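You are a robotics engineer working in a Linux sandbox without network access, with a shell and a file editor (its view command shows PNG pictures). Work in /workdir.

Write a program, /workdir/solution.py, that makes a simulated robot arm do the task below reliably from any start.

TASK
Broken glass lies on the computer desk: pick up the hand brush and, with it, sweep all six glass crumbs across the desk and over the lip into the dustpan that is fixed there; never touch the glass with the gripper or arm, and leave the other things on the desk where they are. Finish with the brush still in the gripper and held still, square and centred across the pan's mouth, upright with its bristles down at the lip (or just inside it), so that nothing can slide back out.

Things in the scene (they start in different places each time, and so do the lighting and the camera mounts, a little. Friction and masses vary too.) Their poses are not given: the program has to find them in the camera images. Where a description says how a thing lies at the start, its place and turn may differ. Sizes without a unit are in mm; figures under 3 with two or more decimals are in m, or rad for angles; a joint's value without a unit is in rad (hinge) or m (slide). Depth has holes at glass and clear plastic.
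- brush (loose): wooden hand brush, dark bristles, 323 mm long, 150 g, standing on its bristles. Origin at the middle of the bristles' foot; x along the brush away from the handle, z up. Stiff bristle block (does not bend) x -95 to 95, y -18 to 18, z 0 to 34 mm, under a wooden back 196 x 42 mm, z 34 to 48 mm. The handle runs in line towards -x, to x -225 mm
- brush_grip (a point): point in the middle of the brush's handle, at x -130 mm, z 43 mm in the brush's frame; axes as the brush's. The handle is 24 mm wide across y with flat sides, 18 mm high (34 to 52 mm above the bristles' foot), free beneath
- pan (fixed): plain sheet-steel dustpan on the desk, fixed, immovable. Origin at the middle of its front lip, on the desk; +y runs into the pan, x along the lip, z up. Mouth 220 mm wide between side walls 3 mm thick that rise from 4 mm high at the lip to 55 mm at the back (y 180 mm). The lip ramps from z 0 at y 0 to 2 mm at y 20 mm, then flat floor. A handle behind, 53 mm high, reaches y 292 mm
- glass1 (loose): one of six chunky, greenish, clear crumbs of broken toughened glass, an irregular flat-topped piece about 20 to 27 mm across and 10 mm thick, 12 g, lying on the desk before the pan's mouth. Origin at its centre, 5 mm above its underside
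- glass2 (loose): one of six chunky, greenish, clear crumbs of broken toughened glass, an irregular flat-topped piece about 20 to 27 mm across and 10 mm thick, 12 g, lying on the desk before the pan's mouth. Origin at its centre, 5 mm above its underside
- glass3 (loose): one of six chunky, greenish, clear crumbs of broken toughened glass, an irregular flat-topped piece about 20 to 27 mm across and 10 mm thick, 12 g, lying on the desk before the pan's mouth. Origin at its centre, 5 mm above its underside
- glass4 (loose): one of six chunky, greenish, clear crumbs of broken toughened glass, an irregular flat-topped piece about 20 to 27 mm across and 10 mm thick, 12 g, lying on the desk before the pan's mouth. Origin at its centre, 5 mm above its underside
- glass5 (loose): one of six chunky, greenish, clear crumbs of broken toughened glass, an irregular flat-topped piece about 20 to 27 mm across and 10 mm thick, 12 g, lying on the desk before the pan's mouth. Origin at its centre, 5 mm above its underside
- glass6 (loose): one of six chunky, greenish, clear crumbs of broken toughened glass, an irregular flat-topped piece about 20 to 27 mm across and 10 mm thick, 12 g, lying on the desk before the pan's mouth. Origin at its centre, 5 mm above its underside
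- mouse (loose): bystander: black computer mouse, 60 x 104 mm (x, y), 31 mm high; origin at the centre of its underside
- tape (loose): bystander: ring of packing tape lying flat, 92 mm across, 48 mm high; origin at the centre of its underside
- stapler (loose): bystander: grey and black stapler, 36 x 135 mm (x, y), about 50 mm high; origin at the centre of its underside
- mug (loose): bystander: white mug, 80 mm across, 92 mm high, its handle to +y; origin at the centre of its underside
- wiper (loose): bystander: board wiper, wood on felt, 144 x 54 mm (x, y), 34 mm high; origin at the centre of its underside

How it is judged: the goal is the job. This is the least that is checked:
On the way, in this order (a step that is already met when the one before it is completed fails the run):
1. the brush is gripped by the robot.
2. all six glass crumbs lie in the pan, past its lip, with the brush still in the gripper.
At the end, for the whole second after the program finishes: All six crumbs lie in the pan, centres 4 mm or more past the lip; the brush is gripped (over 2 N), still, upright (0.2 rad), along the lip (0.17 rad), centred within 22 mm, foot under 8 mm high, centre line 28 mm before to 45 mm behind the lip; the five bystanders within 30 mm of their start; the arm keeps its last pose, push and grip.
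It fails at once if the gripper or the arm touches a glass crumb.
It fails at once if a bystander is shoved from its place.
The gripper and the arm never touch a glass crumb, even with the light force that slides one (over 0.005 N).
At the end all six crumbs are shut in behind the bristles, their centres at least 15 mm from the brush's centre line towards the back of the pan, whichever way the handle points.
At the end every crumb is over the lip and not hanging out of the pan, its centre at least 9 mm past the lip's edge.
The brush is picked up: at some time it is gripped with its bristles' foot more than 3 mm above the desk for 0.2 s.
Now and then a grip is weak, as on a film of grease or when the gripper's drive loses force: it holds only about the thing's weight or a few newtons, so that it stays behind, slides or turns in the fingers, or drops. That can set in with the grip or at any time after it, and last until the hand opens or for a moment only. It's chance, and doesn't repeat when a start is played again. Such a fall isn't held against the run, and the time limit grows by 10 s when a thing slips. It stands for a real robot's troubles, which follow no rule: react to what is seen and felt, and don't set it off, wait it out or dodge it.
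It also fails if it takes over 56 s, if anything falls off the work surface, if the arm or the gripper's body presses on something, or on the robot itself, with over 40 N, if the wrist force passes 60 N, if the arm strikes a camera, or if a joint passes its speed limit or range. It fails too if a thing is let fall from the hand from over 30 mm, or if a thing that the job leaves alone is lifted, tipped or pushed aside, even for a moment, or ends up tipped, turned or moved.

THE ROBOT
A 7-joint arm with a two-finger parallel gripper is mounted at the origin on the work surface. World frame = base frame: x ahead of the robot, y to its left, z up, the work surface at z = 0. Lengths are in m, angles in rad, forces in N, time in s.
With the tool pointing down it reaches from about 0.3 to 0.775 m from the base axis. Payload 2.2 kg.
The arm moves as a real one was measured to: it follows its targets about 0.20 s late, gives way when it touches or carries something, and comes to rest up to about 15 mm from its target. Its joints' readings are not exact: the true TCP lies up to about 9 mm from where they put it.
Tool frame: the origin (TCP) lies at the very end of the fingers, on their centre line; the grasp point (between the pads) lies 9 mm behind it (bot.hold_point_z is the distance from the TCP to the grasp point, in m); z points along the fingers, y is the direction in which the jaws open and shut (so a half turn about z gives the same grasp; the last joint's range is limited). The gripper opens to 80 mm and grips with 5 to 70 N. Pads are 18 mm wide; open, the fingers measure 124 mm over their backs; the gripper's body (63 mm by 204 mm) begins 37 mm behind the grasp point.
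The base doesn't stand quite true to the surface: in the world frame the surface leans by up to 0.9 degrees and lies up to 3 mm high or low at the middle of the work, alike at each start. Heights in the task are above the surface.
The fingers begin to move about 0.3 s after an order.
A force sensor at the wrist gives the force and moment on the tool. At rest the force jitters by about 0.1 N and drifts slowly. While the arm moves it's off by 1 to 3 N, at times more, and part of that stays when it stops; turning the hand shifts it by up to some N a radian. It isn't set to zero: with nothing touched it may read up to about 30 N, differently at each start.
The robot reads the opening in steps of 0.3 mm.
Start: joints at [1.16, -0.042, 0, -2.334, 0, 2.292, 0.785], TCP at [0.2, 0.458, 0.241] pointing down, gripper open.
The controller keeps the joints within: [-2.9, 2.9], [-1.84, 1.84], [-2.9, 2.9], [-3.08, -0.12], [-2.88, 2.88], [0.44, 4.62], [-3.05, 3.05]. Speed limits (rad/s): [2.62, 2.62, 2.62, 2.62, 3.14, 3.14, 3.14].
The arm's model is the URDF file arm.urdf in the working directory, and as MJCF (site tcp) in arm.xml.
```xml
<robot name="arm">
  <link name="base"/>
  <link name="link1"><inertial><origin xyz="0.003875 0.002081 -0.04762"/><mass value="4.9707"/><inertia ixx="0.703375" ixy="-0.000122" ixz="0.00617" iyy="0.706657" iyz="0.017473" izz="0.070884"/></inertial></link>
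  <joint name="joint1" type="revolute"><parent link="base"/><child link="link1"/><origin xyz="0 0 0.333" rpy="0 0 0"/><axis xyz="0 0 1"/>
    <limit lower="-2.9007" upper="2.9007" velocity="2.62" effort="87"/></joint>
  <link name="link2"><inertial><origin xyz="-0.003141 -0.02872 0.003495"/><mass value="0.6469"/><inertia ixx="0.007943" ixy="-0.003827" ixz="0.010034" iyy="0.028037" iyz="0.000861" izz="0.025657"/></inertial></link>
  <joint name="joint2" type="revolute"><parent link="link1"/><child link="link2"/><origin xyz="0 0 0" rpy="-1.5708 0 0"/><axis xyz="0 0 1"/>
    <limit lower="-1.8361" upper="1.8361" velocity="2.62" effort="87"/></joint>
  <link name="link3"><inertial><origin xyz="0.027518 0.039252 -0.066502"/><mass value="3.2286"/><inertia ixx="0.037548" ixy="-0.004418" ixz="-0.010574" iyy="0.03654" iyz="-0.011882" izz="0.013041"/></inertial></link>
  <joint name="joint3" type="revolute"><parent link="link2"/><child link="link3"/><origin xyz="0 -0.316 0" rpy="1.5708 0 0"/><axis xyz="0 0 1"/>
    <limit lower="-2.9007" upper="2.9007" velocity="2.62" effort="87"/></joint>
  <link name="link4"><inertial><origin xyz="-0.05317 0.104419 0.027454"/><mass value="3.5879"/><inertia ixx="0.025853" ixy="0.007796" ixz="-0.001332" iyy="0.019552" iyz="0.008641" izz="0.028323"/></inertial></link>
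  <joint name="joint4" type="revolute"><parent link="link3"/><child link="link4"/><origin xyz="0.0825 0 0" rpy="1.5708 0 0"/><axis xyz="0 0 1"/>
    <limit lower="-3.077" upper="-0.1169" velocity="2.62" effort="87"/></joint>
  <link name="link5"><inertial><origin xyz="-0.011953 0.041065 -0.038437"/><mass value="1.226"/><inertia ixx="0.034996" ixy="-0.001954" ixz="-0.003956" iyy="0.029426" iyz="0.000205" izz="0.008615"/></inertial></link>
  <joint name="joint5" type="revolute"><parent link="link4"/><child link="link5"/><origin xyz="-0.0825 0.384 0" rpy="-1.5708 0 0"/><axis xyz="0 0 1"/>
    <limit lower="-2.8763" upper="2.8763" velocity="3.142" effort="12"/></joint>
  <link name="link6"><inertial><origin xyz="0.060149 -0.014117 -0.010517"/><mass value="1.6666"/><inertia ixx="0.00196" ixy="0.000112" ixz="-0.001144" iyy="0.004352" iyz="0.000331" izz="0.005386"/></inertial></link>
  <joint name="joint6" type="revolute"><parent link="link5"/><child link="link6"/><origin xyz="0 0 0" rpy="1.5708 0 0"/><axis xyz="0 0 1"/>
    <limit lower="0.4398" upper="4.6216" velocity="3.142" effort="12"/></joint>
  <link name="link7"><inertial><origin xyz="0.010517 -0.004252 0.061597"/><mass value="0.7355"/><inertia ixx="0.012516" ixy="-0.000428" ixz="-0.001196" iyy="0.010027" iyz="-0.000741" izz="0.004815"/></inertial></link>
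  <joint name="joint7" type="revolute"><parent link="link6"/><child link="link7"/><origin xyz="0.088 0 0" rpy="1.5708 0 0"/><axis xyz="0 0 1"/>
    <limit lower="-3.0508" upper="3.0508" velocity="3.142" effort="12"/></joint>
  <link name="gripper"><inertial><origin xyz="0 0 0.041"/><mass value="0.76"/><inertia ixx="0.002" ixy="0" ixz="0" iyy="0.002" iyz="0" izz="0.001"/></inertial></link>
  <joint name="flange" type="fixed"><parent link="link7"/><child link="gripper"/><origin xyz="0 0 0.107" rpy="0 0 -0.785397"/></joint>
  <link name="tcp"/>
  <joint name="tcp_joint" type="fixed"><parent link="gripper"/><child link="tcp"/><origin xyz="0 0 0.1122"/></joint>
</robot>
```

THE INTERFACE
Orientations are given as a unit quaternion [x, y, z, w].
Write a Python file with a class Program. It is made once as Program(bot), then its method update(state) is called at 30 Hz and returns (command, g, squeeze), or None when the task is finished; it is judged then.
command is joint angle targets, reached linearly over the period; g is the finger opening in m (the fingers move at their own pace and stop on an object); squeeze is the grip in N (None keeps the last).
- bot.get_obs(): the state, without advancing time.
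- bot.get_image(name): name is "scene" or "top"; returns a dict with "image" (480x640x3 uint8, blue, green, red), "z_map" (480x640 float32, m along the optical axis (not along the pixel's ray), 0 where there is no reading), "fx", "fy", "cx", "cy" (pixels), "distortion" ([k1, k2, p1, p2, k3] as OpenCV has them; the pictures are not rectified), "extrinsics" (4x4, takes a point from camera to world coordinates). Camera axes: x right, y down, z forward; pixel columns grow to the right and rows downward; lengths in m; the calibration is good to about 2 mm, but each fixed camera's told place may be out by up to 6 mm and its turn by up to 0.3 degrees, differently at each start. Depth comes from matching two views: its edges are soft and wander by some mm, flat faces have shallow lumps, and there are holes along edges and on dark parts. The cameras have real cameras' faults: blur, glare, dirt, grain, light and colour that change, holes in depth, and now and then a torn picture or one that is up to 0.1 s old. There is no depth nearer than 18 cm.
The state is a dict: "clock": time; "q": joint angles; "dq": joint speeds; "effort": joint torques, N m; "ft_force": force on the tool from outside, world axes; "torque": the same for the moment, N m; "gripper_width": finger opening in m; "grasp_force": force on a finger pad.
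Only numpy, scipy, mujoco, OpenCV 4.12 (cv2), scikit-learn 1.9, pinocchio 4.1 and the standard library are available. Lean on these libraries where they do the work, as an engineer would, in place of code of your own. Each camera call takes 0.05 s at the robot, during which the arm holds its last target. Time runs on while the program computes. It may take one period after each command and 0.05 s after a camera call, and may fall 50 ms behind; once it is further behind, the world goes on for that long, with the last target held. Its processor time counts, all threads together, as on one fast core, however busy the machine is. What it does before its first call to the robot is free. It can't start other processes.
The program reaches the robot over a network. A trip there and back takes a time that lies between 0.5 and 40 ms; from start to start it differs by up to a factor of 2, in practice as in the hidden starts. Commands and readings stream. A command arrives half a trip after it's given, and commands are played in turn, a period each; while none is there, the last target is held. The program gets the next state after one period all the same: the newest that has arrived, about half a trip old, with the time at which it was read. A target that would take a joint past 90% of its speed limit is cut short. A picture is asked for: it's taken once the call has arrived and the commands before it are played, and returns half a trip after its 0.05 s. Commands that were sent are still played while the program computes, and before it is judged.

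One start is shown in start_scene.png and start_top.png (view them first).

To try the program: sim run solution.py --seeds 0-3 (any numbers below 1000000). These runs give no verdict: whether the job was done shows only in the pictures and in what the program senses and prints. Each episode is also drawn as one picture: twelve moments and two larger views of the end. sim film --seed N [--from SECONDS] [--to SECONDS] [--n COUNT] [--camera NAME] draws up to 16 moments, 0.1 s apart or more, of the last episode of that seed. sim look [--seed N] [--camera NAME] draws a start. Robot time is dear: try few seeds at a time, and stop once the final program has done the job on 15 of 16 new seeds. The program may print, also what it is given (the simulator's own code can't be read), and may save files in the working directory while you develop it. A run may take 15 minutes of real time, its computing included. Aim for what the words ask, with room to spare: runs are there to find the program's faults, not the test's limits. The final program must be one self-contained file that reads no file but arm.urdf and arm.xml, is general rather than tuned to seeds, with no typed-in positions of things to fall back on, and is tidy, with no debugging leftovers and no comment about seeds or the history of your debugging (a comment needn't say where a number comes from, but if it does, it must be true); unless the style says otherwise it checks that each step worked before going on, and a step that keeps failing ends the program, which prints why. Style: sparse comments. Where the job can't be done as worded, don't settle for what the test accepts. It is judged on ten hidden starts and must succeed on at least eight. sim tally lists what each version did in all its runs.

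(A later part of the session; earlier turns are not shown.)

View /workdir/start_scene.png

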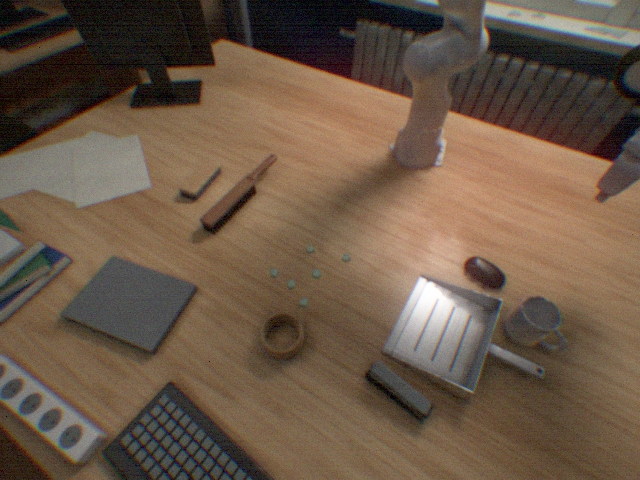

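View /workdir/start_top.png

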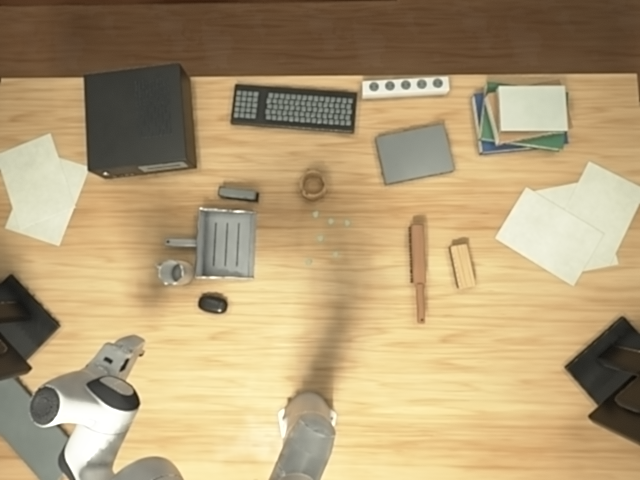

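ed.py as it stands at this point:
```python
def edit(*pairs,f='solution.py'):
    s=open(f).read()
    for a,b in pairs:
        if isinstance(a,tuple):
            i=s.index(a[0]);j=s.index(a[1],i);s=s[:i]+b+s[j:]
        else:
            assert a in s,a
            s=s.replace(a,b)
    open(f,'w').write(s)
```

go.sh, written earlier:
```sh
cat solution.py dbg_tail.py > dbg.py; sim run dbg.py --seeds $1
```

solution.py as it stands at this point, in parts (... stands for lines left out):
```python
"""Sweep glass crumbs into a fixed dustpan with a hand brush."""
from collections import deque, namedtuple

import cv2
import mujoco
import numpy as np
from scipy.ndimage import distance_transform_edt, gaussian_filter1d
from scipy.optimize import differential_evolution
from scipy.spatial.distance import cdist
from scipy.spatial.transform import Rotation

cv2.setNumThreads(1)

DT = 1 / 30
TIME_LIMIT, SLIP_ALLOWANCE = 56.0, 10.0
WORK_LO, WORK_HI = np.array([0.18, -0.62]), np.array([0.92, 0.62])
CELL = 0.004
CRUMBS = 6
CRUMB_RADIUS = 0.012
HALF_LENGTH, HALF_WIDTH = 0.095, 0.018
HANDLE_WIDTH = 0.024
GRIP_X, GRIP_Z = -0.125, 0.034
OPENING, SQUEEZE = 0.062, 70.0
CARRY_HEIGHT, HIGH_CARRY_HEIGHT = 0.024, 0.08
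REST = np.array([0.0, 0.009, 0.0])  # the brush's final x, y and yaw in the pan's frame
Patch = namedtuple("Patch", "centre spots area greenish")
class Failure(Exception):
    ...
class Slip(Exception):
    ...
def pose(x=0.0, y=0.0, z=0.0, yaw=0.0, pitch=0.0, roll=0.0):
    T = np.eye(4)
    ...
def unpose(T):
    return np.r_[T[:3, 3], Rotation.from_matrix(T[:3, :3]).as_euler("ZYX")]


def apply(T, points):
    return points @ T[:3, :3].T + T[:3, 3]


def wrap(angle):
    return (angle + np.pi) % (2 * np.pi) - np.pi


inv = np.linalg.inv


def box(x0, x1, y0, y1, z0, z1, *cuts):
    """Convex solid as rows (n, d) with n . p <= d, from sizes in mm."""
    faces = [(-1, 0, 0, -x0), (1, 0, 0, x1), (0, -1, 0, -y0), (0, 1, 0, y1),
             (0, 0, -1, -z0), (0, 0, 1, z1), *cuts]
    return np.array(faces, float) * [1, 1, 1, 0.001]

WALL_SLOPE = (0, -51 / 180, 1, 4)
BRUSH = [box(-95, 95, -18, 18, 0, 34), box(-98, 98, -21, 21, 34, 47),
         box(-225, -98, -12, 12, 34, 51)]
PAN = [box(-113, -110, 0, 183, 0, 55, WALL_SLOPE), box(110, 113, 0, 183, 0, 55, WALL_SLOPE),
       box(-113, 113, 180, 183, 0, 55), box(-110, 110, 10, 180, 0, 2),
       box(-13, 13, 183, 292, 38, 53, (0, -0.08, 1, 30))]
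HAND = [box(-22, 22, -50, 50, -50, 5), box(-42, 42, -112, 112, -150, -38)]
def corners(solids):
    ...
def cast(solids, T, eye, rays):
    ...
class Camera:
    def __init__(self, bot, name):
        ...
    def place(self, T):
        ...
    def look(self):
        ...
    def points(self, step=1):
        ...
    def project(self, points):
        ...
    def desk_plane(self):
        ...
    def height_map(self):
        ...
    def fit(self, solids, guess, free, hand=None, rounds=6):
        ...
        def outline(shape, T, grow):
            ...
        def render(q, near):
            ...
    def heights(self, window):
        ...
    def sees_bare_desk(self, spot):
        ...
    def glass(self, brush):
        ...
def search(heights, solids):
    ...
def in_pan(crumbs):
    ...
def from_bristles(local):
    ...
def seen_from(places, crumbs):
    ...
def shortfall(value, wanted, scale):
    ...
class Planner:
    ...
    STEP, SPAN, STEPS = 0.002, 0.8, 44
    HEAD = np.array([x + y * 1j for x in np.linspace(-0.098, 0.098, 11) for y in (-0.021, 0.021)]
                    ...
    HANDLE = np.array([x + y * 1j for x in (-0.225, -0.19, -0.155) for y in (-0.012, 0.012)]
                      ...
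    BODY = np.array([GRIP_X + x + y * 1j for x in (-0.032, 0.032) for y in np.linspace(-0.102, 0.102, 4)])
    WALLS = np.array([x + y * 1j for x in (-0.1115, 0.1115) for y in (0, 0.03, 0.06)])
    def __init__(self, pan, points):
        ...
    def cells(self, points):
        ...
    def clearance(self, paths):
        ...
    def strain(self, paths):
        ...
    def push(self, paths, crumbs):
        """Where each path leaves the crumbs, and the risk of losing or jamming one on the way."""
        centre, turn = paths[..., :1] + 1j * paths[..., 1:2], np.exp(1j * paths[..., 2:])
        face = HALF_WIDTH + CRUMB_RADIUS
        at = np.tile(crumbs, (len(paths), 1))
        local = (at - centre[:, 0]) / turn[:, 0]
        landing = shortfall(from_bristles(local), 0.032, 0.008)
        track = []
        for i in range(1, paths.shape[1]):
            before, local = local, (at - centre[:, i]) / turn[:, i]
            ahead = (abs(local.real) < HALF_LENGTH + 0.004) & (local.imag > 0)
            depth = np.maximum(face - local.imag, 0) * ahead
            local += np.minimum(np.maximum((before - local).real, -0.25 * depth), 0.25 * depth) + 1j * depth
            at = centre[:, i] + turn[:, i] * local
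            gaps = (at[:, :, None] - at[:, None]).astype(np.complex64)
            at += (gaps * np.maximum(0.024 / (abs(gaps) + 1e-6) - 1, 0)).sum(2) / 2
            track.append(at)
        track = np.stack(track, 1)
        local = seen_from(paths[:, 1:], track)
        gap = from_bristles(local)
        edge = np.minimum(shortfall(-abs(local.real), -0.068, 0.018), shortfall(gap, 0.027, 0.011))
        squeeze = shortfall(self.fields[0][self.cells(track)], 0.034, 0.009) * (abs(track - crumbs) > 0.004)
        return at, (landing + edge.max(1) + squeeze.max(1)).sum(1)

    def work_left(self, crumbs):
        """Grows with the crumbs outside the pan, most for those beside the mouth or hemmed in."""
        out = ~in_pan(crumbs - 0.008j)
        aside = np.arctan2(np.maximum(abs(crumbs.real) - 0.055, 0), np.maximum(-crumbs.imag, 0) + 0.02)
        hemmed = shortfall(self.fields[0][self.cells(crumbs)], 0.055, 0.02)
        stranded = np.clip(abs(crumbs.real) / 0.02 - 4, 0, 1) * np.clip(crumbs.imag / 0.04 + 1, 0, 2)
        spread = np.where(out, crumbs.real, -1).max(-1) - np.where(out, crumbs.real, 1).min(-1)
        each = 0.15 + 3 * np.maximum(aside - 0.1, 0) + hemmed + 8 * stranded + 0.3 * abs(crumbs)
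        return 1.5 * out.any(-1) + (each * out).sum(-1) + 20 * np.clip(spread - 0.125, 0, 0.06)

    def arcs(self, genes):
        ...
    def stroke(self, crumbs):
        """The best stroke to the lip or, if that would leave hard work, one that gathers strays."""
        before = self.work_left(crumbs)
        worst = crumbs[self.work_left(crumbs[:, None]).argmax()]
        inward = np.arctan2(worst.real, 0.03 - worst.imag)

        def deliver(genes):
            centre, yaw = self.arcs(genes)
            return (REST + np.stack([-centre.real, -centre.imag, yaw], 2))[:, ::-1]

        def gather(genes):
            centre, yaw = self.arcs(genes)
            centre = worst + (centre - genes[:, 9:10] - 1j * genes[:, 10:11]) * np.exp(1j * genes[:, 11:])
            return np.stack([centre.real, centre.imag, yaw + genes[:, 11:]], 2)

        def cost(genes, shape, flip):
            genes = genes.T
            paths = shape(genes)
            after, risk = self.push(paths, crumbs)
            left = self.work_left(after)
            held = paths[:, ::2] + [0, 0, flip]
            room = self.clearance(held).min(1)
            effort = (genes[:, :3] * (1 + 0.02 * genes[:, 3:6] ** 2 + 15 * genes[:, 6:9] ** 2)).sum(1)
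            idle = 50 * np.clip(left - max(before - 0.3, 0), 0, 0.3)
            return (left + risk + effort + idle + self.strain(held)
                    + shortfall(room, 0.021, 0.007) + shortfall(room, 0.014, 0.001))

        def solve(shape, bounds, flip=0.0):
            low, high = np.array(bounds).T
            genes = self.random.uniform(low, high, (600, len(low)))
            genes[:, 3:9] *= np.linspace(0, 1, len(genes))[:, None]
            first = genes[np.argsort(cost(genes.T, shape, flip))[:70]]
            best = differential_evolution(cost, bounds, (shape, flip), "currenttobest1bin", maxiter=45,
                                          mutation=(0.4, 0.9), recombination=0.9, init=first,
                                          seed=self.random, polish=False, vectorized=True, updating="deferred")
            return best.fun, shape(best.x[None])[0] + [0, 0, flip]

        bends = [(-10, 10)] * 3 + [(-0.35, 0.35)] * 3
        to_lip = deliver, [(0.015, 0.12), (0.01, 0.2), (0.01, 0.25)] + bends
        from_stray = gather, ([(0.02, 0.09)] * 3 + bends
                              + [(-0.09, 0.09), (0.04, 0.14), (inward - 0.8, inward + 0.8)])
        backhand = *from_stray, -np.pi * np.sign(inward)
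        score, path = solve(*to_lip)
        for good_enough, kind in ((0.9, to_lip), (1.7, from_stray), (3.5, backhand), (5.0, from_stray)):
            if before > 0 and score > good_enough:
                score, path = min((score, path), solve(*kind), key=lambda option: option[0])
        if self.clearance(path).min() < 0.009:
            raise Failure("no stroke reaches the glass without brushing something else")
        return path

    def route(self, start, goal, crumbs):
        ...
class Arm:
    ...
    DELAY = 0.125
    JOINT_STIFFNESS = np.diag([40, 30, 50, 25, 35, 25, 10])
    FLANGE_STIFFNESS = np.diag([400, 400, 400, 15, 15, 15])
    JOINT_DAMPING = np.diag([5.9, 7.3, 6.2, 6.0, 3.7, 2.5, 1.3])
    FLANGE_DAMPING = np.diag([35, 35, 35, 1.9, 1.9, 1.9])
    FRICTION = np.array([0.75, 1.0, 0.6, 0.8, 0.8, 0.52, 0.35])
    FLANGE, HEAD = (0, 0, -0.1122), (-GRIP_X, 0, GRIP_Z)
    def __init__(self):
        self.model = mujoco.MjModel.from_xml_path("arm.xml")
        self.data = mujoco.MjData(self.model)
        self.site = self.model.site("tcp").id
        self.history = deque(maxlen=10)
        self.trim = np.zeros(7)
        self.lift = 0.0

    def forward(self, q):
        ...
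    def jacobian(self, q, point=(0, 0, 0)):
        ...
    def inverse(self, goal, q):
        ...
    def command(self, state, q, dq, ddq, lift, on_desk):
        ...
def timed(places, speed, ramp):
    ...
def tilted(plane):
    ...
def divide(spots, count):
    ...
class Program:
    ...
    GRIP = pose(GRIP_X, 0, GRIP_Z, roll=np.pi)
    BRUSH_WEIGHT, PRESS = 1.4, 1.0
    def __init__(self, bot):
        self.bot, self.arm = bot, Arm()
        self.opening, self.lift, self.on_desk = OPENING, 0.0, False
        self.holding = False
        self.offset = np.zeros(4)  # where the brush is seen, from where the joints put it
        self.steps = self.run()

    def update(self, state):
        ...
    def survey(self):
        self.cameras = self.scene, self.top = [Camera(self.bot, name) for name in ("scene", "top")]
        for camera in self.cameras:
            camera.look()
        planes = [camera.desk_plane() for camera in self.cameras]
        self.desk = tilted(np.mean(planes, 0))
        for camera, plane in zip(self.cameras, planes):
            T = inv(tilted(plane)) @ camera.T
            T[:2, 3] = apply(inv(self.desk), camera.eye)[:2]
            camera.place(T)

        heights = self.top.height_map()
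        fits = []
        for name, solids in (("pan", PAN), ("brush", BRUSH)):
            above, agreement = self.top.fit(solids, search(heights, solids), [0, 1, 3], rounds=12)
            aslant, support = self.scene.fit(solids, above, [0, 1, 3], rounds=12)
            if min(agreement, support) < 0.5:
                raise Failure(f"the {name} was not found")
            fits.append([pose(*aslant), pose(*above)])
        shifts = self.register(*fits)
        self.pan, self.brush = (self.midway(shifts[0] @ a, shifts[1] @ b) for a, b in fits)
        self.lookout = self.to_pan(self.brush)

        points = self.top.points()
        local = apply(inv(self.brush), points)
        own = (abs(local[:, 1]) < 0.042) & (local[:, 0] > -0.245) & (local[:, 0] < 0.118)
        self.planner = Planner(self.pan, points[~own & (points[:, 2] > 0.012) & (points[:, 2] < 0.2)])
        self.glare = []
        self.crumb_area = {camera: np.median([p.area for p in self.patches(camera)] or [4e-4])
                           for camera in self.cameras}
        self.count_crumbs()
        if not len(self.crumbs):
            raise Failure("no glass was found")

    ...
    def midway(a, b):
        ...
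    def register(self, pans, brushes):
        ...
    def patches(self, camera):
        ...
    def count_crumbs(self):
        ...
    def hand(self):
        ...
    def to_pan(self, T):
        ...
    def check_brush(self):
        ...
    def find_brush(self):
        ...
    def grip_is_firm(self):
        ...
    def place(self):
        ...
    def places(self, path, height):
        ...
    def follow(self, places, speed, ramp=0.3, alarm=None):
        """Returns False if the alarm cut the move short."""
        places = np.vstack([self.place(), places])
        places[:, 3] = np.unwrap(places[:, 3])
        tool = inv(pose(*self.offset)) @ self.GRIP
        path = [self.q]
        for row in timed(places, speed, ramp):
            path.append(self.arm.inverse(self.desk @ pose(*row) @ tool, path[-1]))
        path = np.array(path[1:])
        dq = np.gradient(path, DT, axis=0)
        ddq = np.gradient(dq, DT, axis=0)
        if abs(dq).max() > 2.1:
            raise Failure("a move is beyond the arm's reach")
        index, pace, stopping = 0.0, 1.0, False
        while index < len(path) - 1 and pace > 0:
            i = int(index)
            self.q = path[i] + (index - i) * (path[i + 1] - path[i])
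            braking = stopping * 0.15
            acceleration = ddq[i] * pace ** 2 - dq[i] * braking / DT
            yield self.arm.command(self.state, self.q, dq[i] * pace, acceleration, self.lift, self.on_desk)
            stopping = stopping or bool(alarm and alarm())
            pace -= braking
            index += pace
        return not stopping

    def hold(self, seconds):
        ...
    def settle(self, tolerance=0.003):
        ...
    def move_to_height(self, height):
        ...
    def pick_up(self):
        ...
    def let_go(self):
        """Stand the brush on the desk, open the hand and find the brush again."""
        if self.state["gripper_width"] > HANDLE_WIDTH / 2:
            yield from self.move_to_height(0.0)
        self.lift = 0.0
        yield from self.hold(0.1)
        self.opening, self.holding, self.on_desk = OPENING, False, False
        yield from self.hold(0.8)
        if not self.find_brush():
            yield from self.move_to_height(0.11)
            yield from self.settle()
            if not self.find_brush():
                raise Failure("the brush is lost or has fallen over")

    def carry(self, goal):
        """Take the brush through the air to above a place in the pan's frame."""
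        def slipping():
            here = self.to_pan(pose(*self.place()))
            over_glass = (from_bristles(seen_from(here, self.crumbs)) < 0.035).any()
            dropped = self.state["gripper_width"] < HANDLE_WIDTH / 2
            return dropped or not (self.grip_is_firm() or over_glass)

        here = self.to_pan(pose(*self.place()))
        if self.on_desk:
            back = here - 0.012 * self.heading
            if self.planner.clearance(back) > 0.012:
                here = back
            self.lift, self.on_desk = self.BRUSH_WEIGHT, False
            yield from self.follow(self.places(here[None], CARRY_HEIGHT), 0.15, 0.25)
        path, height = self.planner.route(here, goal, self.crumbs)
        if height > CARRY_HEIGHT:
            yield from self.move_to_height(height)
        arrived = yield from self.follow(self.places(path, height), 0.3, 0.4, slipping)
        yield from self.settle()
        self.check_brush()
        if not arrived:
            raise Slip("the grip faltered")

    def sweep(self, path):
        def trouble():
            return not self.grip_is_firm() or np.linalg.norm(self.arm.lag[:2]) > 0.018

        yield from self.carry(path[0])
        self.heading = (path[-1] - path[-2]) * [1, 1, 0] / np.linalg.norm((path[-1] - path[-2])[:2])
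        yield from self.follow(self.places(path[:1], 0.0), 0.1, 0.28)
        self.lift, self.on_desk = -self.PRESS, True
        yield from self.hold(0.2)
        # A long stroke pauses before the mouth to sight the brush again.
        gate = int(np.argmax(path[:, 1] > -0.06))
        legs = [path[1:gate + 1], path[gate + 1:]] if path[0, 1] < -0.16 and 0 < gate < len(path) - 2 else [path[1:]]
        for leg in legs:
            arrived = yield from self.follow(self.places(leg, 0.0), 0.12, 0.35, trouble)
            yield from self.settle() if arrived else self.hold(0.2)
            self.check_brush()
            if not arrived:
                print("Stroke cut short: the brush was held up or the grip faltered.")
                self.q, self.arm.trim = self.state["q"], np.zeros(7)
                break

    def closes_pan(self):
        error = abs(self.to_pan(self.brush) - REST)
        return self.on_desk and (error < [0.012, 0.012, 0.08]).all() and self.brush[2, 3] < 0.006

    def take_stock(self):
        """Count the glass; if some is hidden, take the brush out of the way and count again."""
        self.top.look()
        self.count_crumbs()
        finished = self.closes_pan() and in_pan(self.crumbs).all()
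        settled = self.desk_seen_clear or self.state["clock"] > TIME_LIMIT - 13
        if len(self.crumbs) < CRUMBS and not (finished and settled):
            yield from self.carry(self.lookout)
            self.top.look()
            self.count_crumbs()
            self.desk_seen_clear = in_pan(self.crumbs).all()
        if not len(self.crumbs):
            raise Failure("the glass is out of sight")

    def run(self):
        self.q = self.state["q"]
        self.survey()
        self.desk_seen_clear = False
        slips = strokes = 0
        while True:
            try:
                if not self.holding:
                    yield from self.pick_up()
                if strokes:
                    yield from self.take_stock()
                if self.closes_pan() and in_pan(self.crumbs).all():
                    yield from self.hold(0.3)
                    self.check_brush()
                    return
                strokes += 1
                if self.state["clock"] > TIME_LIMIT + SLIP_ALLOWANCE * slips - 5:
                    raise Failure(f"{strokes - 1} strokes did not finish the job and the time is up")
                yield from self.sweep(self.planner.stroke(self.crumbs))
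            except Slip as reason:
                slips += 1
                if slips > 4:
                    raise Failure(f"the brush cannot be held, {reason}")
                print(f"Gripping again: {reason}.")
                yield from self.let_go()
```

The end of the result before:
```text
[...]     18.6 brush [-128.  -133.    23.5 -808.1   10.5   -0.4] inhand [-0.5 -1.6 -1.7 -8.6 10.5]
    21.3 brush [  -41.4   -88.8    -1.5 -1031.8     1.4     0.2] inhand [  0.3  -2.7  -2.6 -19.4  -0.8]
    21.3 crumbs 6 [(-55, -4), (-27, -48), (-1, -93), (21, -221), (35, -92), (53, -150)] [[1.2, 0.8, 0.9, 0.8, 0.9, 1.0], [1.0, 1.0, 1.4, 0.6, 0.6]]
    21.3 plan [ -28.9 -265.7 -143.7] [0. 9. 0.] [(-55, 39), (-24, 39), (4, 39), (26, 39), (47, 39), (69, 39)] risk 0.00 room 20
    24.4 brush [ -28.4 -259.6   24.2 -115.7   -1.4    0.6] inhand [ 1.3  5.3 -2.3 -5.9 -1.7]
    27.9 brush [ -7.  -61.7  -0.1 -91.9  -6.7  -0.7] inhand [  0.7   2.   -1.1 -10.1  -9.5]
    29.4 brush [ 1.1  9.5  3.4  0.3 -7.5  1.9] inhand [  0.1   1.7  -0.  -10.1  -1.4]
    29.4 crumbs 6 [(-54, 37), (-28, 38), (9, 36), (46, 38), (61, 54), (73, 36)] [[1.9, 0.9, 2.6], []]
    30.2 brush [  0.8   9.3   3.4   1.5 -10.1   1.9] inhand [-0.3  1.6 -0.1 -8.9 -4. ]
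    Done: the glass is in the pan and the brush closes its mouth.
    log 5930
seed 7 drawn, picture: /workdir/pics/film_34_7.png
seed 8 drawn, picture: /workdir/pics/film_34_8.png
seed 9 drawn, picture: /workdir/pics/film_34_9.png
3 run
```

```bash
cd /workdir; python - <<'E'
from ed import edit
edit(("        edge = np.minimum(shortfall(-abs(local.real), -0.068, 0.018), shortfall(gap, 0.027, 0.011))",
"        off_face = shortfall(-abs(local.real), -0.068, 0.018) + 6 * (local.imag < 0)\n        edge = np.minimum(off_face, shortfall(gap, 0.027, 0.011))"),
("        each = 0.15 + 3","        short = np.clip(0.15 - 4 * crumbs.imag, 0.05, 0.25)\n        each = short + 3"),
("        def cost(genes, shape, flip):\n            genes = genes.T\n            paths = shape(genes)\n",'''        def thread(genes):
            knots = np.c_[genes[:, :9], REST + genes[:, 9:] * [0, 1, 0]].reshape(-1, 4, 3)
            t = np.linspace(0, 1, self.STEPS + 1)
            return np.array([np.interp(t, [0, 0.55, 0.8, 1], row) for row in np.eye(4)]).T @ knots

        def cost(genes, shape, flip):
            paths = shape(genes.T)
'''),
("            effort = (genes[:, :3] * (1 + 0.02 * genes[:, 3:6] ** 2 + 15 * genes[:, 6:9] ** 2)).sum(1)\n",
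'''            steps = np.diff(paths, axis=1)
            shift = (steps[..., 0] + 1j * steps[..., 1]) * np.exp(-1j * paths[:, 1:, 2])
            drift = np.minimum(15 * (shift.real / abs(shift)) ** 2, 4)
            effort = (abs(shift) * (1 + drift) + 0.1 * abs(steps[..., 2])).sum(1)
'''),
(("        score, path = solve(*to_lip)","            raise Failure(\"no stroke"),'''        slantwise = thread, [(-0.18, 0.18), (-0.3, -0.02), (-1, 1), (-0.1, 0.1), (-0.09, 0.02), (-0.8, 0.8),
                             (-0.05, 0.05), (-0.02, 0.04), (-0.6, 0.6), (0, 0.011)]
        score, path = solve(*to_lip)
        attempts = [(0.9, to_lip), (1.7, from_stray), (2.5, slantwise), (4.0, backhand), (5.5, from_stray)]
        for good_enough, kind in attempts + [(10.0, slantwise), (10.0, from_stray)] * 3:
            if score > good_enough and (before > 0 or kind[0] is not gather):
                score, path = min((score, path), solve(*kind), key=lambda option: option[0])
        if self.clearance(path).min() < 0.009:
'''),
("[0.012, 0.012, 0.08]","[0.012, 0.017, 0.08]"),
("The best stroke to the lip or, if that would leave hard work, one that gathers strays.","The best stroke: square to the lip, slantwise past an obstacle, or gathering strays."),
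)
E
python t10.py
```

View /workdir/a.png

```text
[  0 116  23   5]
72 map14 | 1.0s in=0 r=0.0 room=71 | 1.6s in=5 r=1.3 room=19 | 0.9s in=6 r=0.1 room=21
122 map9 | 1.7s in=6 r=3.3 room=18
112 map2 | 1.7s in=6 r=3.1 room=18
74 map9 | 1.2s in=4 r=1.2 room=17 | 1.3s in=6 r=1.7 room=19
0 map14 | 1.9s in=0 r=0.1 room=21 | 1.1s in=0 r=0.5 room=19 | 1.2s in=6 r=0.5 room=17
84 map14 | 1.3s in=0 r=0.0 room=22 | 1.5s in=6 r=1.3 room=18
48 map14 | 1.8s in=0 r=0.0 room=27 | 1.4s in=5 r=0.3 room=19 | 1.1s in=6 r=0.0 room=20
31 map5 | 1.3s in=5 r=0.1 room=19 | 3.0s in=5 r=0.1 room=19 | 0.2s in=6 r=0.2 room=21
96 map14 | 1.7s in=0 r=1.2 room=18 | 1.6s in=6 r=0.2 room=18
108 map14 | 1.8s in=0 r=0.1 room=22 | 1.7s in=5 r=0.1 room=17 | 1.2s in=6 r=0.0 room=20
1 map11 | 1.4s in=6 r=2.1 room=15
60 map14 | 0.9s in=0 r=0.0 room=51 | 1.5s in=6 r=1.1 room=17
15 map10 | 1.6s in=6 r=1.9 room=19
128 map3 | 1.8s in=5 r=0.5 room=20 | 0.8s in=6 r=0.2 room=19
68 map3 | 1.1s in=6 r=1.5 room=18
29 map20 | 1.1s in=6 r=1.4 room=15
109 map11 | 1.6s in=6 r=1.4 room=15
93 map22 | 1.7s in=5 r=0.0 room=20 | 0.5s in=6 r=0.3 room=21
/workdir/solution.py:393: RuntimeWarning: invalid value encountered in divide
  drift = np.minimum(15 * (shift.real / abs(shift)) ** 2, 4)
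/workdir/solution.py:393: RuntimeWarning: invalid value encountered in divide
  drift = np.minimum(15 * (shift.real / abs(shift)) ** 2, 4)
/workdir/solution.py:393: RuntimeWarning: invalid value encountered in divide
  drift = np.minimum(15 * (shift.real / abs(shift)) ** 2, 4)
/workdir/solution.py:393: RuntimeWarning: invalid value encountered in divide
  drift = np.minimum(15 * (shift.real / abs(shift)) ** 2, 4)
```

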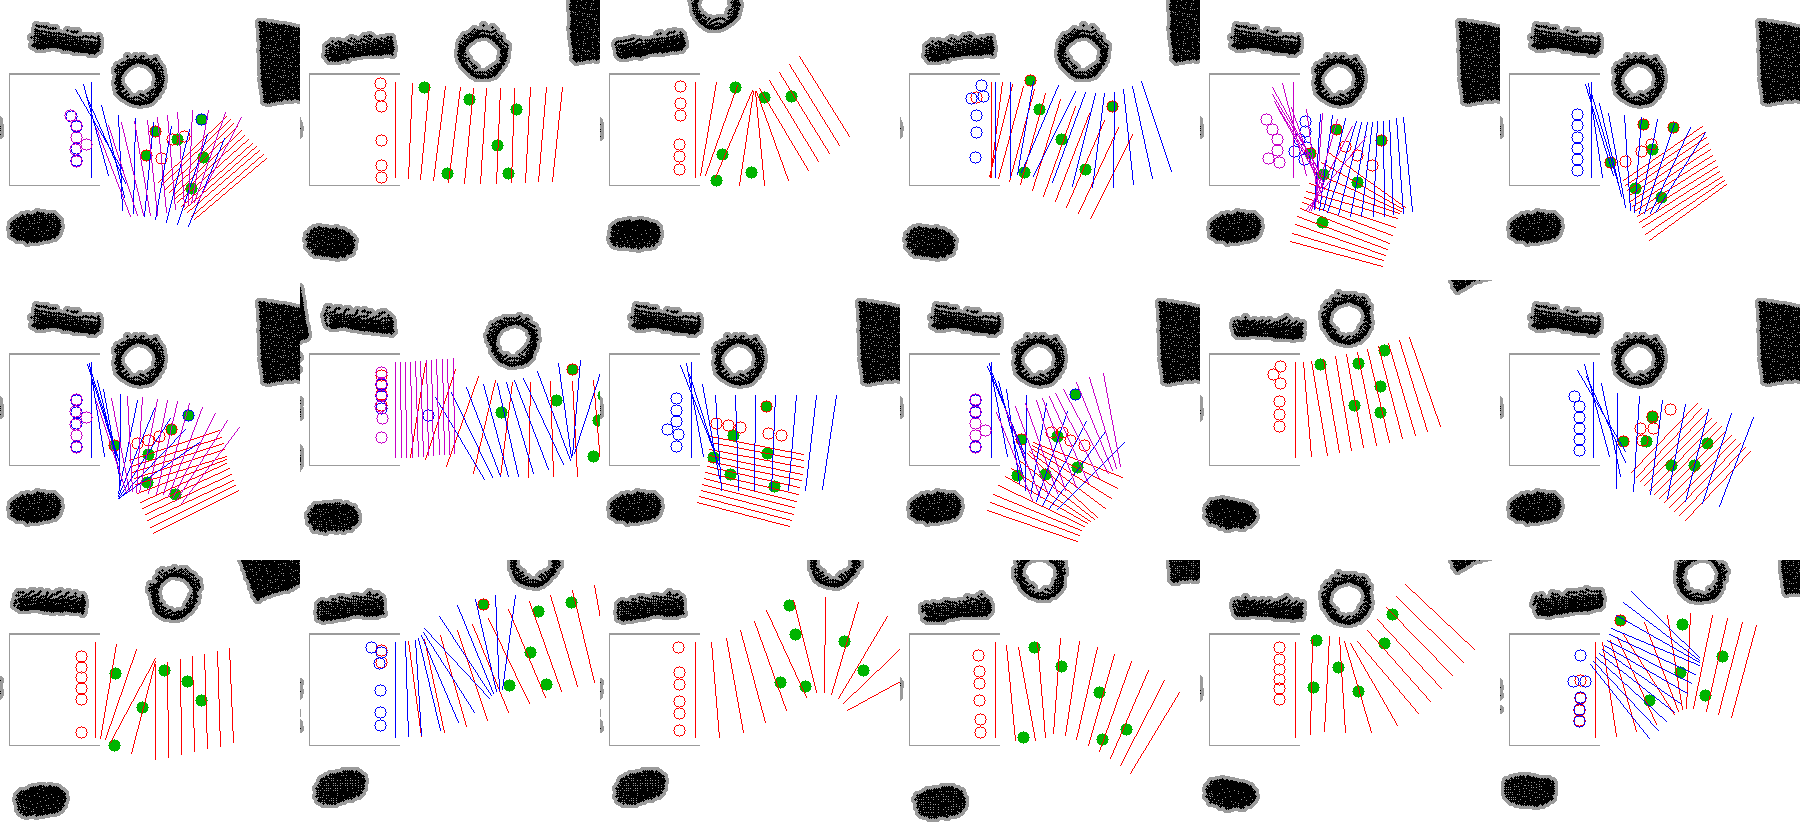

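```bash
cd /workdir; python - <<'E'
from ed import edit
edit(("15 * (shift.real / abs(shift)) ** 2","15 * np.cos(np.angle(shift)) ** 2"),
('''        if abs(dq).max() > 2.1:
            raise Failure("a move is beyond the arm's reach")
        index, pace, stopping = 0.0, 1.0, False''','''        index, pace, stopping = 0.0, 1 / max(1.0, abs(dq).max() / 1.8), False'''),
("        self.heading = (path[-1] - path[-2]) * [1, 1, 0] / np.linalg.norm((path[-1] - path[-2])[:2])\n",
"        last = np.arctan2(*(path[-1] - path[-4])[1::-1])\n        self.heading = np.array([np.cos(last), np.sin(last), 0])\n"),
(("        arrived = yield from self.follow(self.places(path, height)","    def sweep("),'''        # A big turn shifts the arm's error, so the brush is sighted again before a tight spot.
        tight = (abs(path[:, 2] - here[2]) > 0.5) & (self.planner.clearance(path) < 0.035)
        pause = int(tight.argmax())
        for leg in np.split(path, [pause] if pause > 1 else []):
            arrived = yield from self.follow(self.places(leg, height), 0.3, 0.4, slipping)
            yield from self.settle()
            self.check_brush()
            if not arrived:
                raise Slip("the grip faltered")

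'''),
(("        gate = int(","            arrived = yield from self.follow(self.places(leg, 0.0)"),'''        pause = int(np.argmax(path[:, 1] > -0.06))
        long = path[0, 1] < -0.16 and path[-1, 1] > -0.03
        for leg in np.split(path[1:], [pause] if long else []):
'''),
('''        if not len(self.crumbs):
            raise Failure("no glass was found")
''','''
    def survey_until_sure(self):
        for tries_left in (2, 1, 0):
            try:
                self.survey()
            except Failure:
                if not tries_left:
                    raise
            else:
                if len(self.crumbs) == CRUMBS:
                    return
        if not len(self.crumbs):
            raise Failure("no glass was found")
'''),
('''        self.survey()
        self.desk_seen_clear = False
''','''        self.survey_until_sure()
'''),
("        self.holding = False\n        self.offset","        self.holding = self.desk_seen_clear = False\n        self.offset"),
("TIME_LIMIT - 13","TIME_LIMIT - 14"),
('''def wrap(angle):
    return (angle + np.pi) % (2 * np.pi) - np.pi


inv = np.linalg.inv


''',''),("from scipy.ndimage","from numpy.linalg import inv\nfrom scipy.ndimage"),
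("        self.lift = 0.0\n\n    def forward","        self.lag = np.zeros(3)\n        self.lift = 0.0\n\n    def forward"),
('''            return dropped or not (self.grip_is_firm() or over_glass)''','''            can_land = not over_glass and self.planner.clearance(here) > 0.03
            return dropped or (can_land and not self.grip_is_firm())'''),
)
E
sh go.sh 14; sh go.sh 1-3;  sh go.sh 17;  sh go.sh 22
```

```text
seed 14: ran (29.63 s, 3.53 s of it while the program computed)
  peaks (forces smoothed over 0.04 s; joint_speed as a share of its limit): {'wrist_N': 5.99, 'joint_speed': 0.51}
  printed:
    0.0 crumbs 6 [(-185, -45), (-105, -116), (-89, -45), (-45, -20), (-21, -163), (0, -72)] [[1.1, 1.0, 1.1, 1.0, 1.0, 1.0], [1.1, 0.9, 1.0, 1.2, 0.9, 1.0]]
    7.0 brush [-108.7 -407.7   20.4 -294.1    9.3    1.3] inhand [  0.    2.8  -2.  -42.3  11.8]
    7.0 plan [-248.9  -74.6 1284.3] [ -88.8 -138.1 1157.9] [(-59, -146), (-45, -20), (-42, -107), (-31, -83), (-21, -163), (0, -72)] risk 0.12 room 20
    11.4 brush [-245.7  -60.4   27.6 1295.1  -19.9    0.2] inhand [ 13.4   1.5   1.3 -43.4 -19.6]
    14.8 brush [ -87.9 -137.7    1.7 1155.   -14.5   -0.8] inhand [ 12.8   1.7   2.4 -47.  -12.3]
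    14.8 crumbs 6 [(-60, -141), (-46, -20), (-41, -103), (-27, -73), (-21, -163), (0, -73)] [[0.8, 0.9, 0.9, 1.1, 1.0, 1.0], [1.1, 0.9]]
    14.8 plan [ -53.  -295.8  135.5] [ 0. 17.  0.] [(-76, 47), (-52, 41), (-52, 65), (-29, 47), (-7, 47), (15, 47)] risk 0.31 room 18
    18.9 brush [ -76.3 -288.6   22.3  185.     0.9   -2.6] inhand [  4.2   5.2   0.3 -42.1   0.4]
    20.3 brush [ -53.2 -296.1   23.   130.3    2.3   -1. ] inhand [  3.9   5.2  -0.3 -47.8   1.1]
    24.1 brush [-74.2 -53.7   1.1 114.    8.7   0.6] inhand [  0.8   2.2   3.4 -40.5   3.2]
    27.3 brush [  1.5  15.6   3.2 -13.7   0.7  -0.9] inhand [ -0.8   0.8   2.2 -53.2   5.7]
    27.3 crumbs 6 [(-86, 43), (-64, 43), (-41, 43), (-19, 44), (-11, 61), (3, 44)] [[4.9], []]
    28.1 brush [  1.4  15.5   3.5 -13.1  -4.1  -0.9] inhand [ -0.8   0.7   2.4 -52.6   1.4]
    Done: the glass is in the pan and the brush closes its mouth.
    log 6587
seed 14 drawn, picture: /workdir/pics/film_35_14.png
1 run
seed 1: ran (28.02 s, 1.07 s of it while the program computed)
  peaks (forces smoothed over 0.04 s; joint_speed as a share of its limit): {'wrist_N': 5.36, 'joint_speed': 0.52}
  printed:
    0.0 crumbs 6 [(-112, -277), (-80, -358), (-46, -151), (-16, -362), (60, -221), (69, -158)] [[1.1, 1.1, 1.0, 1.0, 0.9, 0.8], [1.0, 0.8, 1.1, 1.0, 0.7, 1.2]]
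    6.9 brush [ -61.6 -481.7   22.   -70.7    0.2   -0.6] inhand [ -0.3   3.5  -1.6 -36.    3.5]
    6.9 plan [ -11.6 -437.1  654. ] [0. 9. 0.] [(-68, 39), (-46, 39), (-24, 39), (30, 39), (52, 39), (75, 39)] risk 0.17 room 21
    8.8 brush [  -6.2 -430.6   26.4  650.5   -2.6    0.7] inhand [  7.7   4.3   0.6 -46.1  -2.3]
    15.6 brush [ -3.5 -59.6   0.8 111.4  -4.9   0.2] inhand [  0.1  -0.9   4.2 -34.3 -12.3]
    17.1 brush [ -0.5   8.2   2.8  -2.9 -11.9   1.4] inhand [ -1.5  -2.5   3.  -37.2  -6.4]
    17.1 crumbs 1 [(84, 38)] [[0.5], []]
    20.5 brush [ -63.9 -481.5   19.7  -35.4   -3.3   -0.5] inhand [  0.1   4.1  -1.5 -36.8  -3.2]
    20.5 crumbs 6 [(-62, 37), (-37, 40), (-15, 34), (23, 35), (56, 33), (81, 34)] [[3.0, 1.0, 0.9, 1.0], [1.1, 0.9, 1.1, 1.1, 1.2]]
    20.5 plan [ -1.9 -29.7 -61. ] [0. 9. 0.] [(-62, 39), (-38, 40), (-14, 38), (22, 39), (55, 39), (80, 39)] risk 0.50 room 21
    23.5 brush [ -5.1 -35.1  27.3 -63.3  15.   -0.5] inhand [ -2.3  -3.    1.7 -38.4  16.8]
    25.6 brush [ 0.7  9.7  2.5 -2.5 -4.4  1.3] inhand [ -1.9  -2.2   2.8 -38.3  -2. ]
    25.6 crumbs 1 [(85, 39)] [[0.4], []]
    26.4 brush [ 1.2  9.4  2.5 -3.3 -6.   1.3] inhand [ -1.5  -2.4   2.8 -39.   -3.6]
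    Done: the glass is in the pan and the brush closes its mouth.
    log 5639
seed 2: ran (15.99 s, 0.91 s of it while the program computed)
  peaks (forces smoothed over 0.04 s; joint_speed as a share of its limit): {'wrist_N': 4.82, 'joint_speed': 0.5}
  printed:
    0.0 crumbs 6 [(-42, -38), (-32, -198), (-1, -151), (29, -63), (74, -36), (79, -164)] [[1.0, 0.8, 1.0, 1.0, 1.0, 0.9], [1.0, 1.0, 1.0, 0.6, 1.2, 1.1]]
    7.1 brush [  37.1 -312.1   20.2 -232.5   23.4    0.3] inhand [ -1.2   0.7  -2.6 -34.4  24.7]
    7.1 plan [  48.2 -232.8  247.8] [0. 9. 0.] [(-71, 39), (-48, 39), (-25, 39), (18, 39), (45, 39), (69, 39)] risk 0.05 room 21
    8.8 brush [  50.6 -228.7   26.5  256.9   -5.7    0.6] inhand [  2.    2.7  -1.1 -29.   -4.3]
    12.0 brush [  5.3 -61.4   0.4 161.4  -0.6  -1.5] inhand [  1.2  -0.5   1.9 -31.4  -6.5]
    13.6 brush [1.4 8.3 2.6 1.6 1.6 4.6] inhand [  1.8  -2.3   1.2 -26.3   6.4]
    13.6 crumbs 6 [(-75, 35), (-50, 37), (-27, 34), (23, 36), (47, 36), (71, 35)] [[2.6, 2.5], []]
    14.4 brush [1.3 8.3 2.8 2.7 6.2 4.5] inhand [  1.6  -2.3   1.4 -25.2  11. ]
    Done: the glass is in the pan and the brush closes its mouth.
    log 5461
seed 3: ran (23.07 s, 0.89 s of it while the program computed)
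  peaks (forces smoothed over 0.04 s; joint_speed as a share of its limit): {'wrist_N': 5.14, 'joint_speed': 0.51}
  printed:
    0.0 crumbs 6 [(30, -150), (61, -322), (67, -211), (98, -320), (100, -247), (119, -179)] [[1.0, 0.9, 1.1, 0.9, 1.0, 1.0], [1.1, 0.9, 0.8, 0.7, 1.1, 1.1]]
    7.1 brush [  81.1 -508.6    9.2  -80.1   75.2    1. ] inhand [ -6.9   0.2 -13.9 -25.5  78.2]
    Gripping again: the brush moved in the fingers.
    12.8 brush [  86.2 -506.8   21.5  -85.6   -1.2   -8. ] inhand [  0.9   0.9  -1.7 -11.1   2.2]
    12.8 plan [ 106.2 -369.8  293. ] [0. 9. 0.] [(-39, 39), (-19, 39), (0, 39), (18, 39), (39, 39), (68, 39)] risk 0.00 room 21
    14.6 brush [ 107.2 -368.9   26.   292.6   11.6    2.7] inhand [ 2.2  1.3  0.1 -9.1 10.5]
    19.2 brush [  4.4 -59.3   1.  221.3  -3.7   1. ] inhand [ -0.9  -4.    1.7 -12.1  -5.6]
    20.7 brush [  1.4   7.1   3.7  -0.3 -10.5   3.6] inhand [ -1.   -6.2   1.2 -12.2  -3.3]
    20.7 crumbs 6 [(-50, 36), (-29, 42), (-11, 37), (11, 37), (34, 36), (62, 36)] [[4.2], []]
    21.5 brush [  1.8   7.3   3.5  -5.1 -19.5   3.6] inhand [ -0.6  -6.    0.9 -16.8 -12.4]
    Done: the glass is in the pan and the brush closes its mouth.
    log 5166
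seed 1 drawn, picture: /workdir/pics/film_38_1.png
seed 2 drawn, picture: /workdir/pics/film_38_2.png
seed 3 drawn, picture: /workdir/pics/film_38_3.png
3 run
seed 17: ran (16.12 s, 0.68 s of it while the program computed)
  peaks (forces smoothed over 0.04 s; joint_speed as a share of its limit): {'wrist_N': 3.73, 'joint_speed': 0.54}
  printed:
    0.0 crumbs 6 [(-50, -94), (-31, -226), (-2, -144), (28, -226), (61, -171), (83, -273)] [[1.1, 1.0, 1.0, 0.8, 1.0, 0.9], [1.0, 1.0, 1.1, 0.7, 1.1, 0.9]]
    6.9 brush [   0.8 -443.5   22.8   97.2    3.2   -0.6] inhand [ -2.3   2.6  -1.1 -39.9   6.4]
    6.9 plan [  20.  -326.4   32.4] [0. 9. 0.] [(-65, 39), (-41, 39), (-12, 39), (13, 39), (44, 39), (68, 39)] risk 0.00 room 21
    8.4 brush [  19.2 -327.9   23.5   25.1    6.     2. ] inhand [ -2.6   1.   -1.6 -45.3   3.7]
    12.3 brush [  4.  -62.6   2.5  37.3  14.1   1.8] inhand [ -3.6  -1.8  -3.6 -35.6  25.4]
    13.8 brush [ 1.4  7.8  5.1 -8.5 31.6  3.9] inhand [ -4.3  -3.4  -2.7 -42.5  38.9]
    13.8 crumbs 6 [(-66, 36), (-41, 37), (-10, 35), (19, 36), (49, 36), (71, 35)] [[1.7, 0.7, 0.9, 1.6], []]
    14.6 brush [ 2.   7.9  4.9 -7.7 22.1  3.9] inhand [ -3.7  -3.3  -2.9 -41.6  29.3]
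    Done: the glass is in the pan and the brush closes its mouth.
    log 5794
seed 17 drawn, picture: /workdir/pics/film_39_17.png
1 run
seed 22: ran (17.61 s, 0.96 s of it while the program computed)
  peaks (forces smoothed over 0.04 s; joint_speed as a share of its limit): {'wrist_N': 6.55, 'joint_speed': 0.52}
  printed:
    0.0 crumbs 6 [(-67, -239), (-30, -176), (-4, -61), (40, -254), (59, -45), (96, -112)] [[1.0, 1.0, 1.0, 1.0, 0.9, 1.0], [1.2, 1.0, 1.0, 0.9, 1.1, 0.8]]
    6.9 brush [  22.1 -340.6   22.2  254.4  -10.8   -0.7] inhand [  0.1   2.9  -1.  -30.1  -8. ]
    6.9 plan [ -28.1 -319.7 -323.4] [0. 9. 0.] [(-64, 39), (-40, 39), (-16, 39), (22, 39), (45, 39), (68, 39)] risk 0.01 room 20
    8.7 brush [ -35.  -324.7   23.9 -327.9   16.7   -0.5] inhand [ -3.1  -4.   -1.8 -29.5  14.1]
    13.4 brush [ 12.9 -53.7   1.7 433.1   8.8   4.5] inhand [ -2.    0.8   2.5 -33.3   2. ]
    15.2 brush [ 1.2  2.   3.9 -3.2 -4.4 -0.2] inhand [ -2.8  -4.2   3.  -32.1   3. ]
    15.2 crumbs 6 [(-65, 28), (-44, 31), (-16, 29), (19, 30), (45, 29), (68, 30)] [[1.6, 0.7, 2.6], []]
    16.0 brush [ 1.5  1.6  4.2  2.2 -2.6 -0.2] inhand [ -2.6  -4.6   3.4 -26.7   4.7]
    Done: the glass is in the pan and the brush closes its mouth.
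    log 5463
seed 22 drawn, picture: /workdir/pics/film_40_22.png
1 run
```

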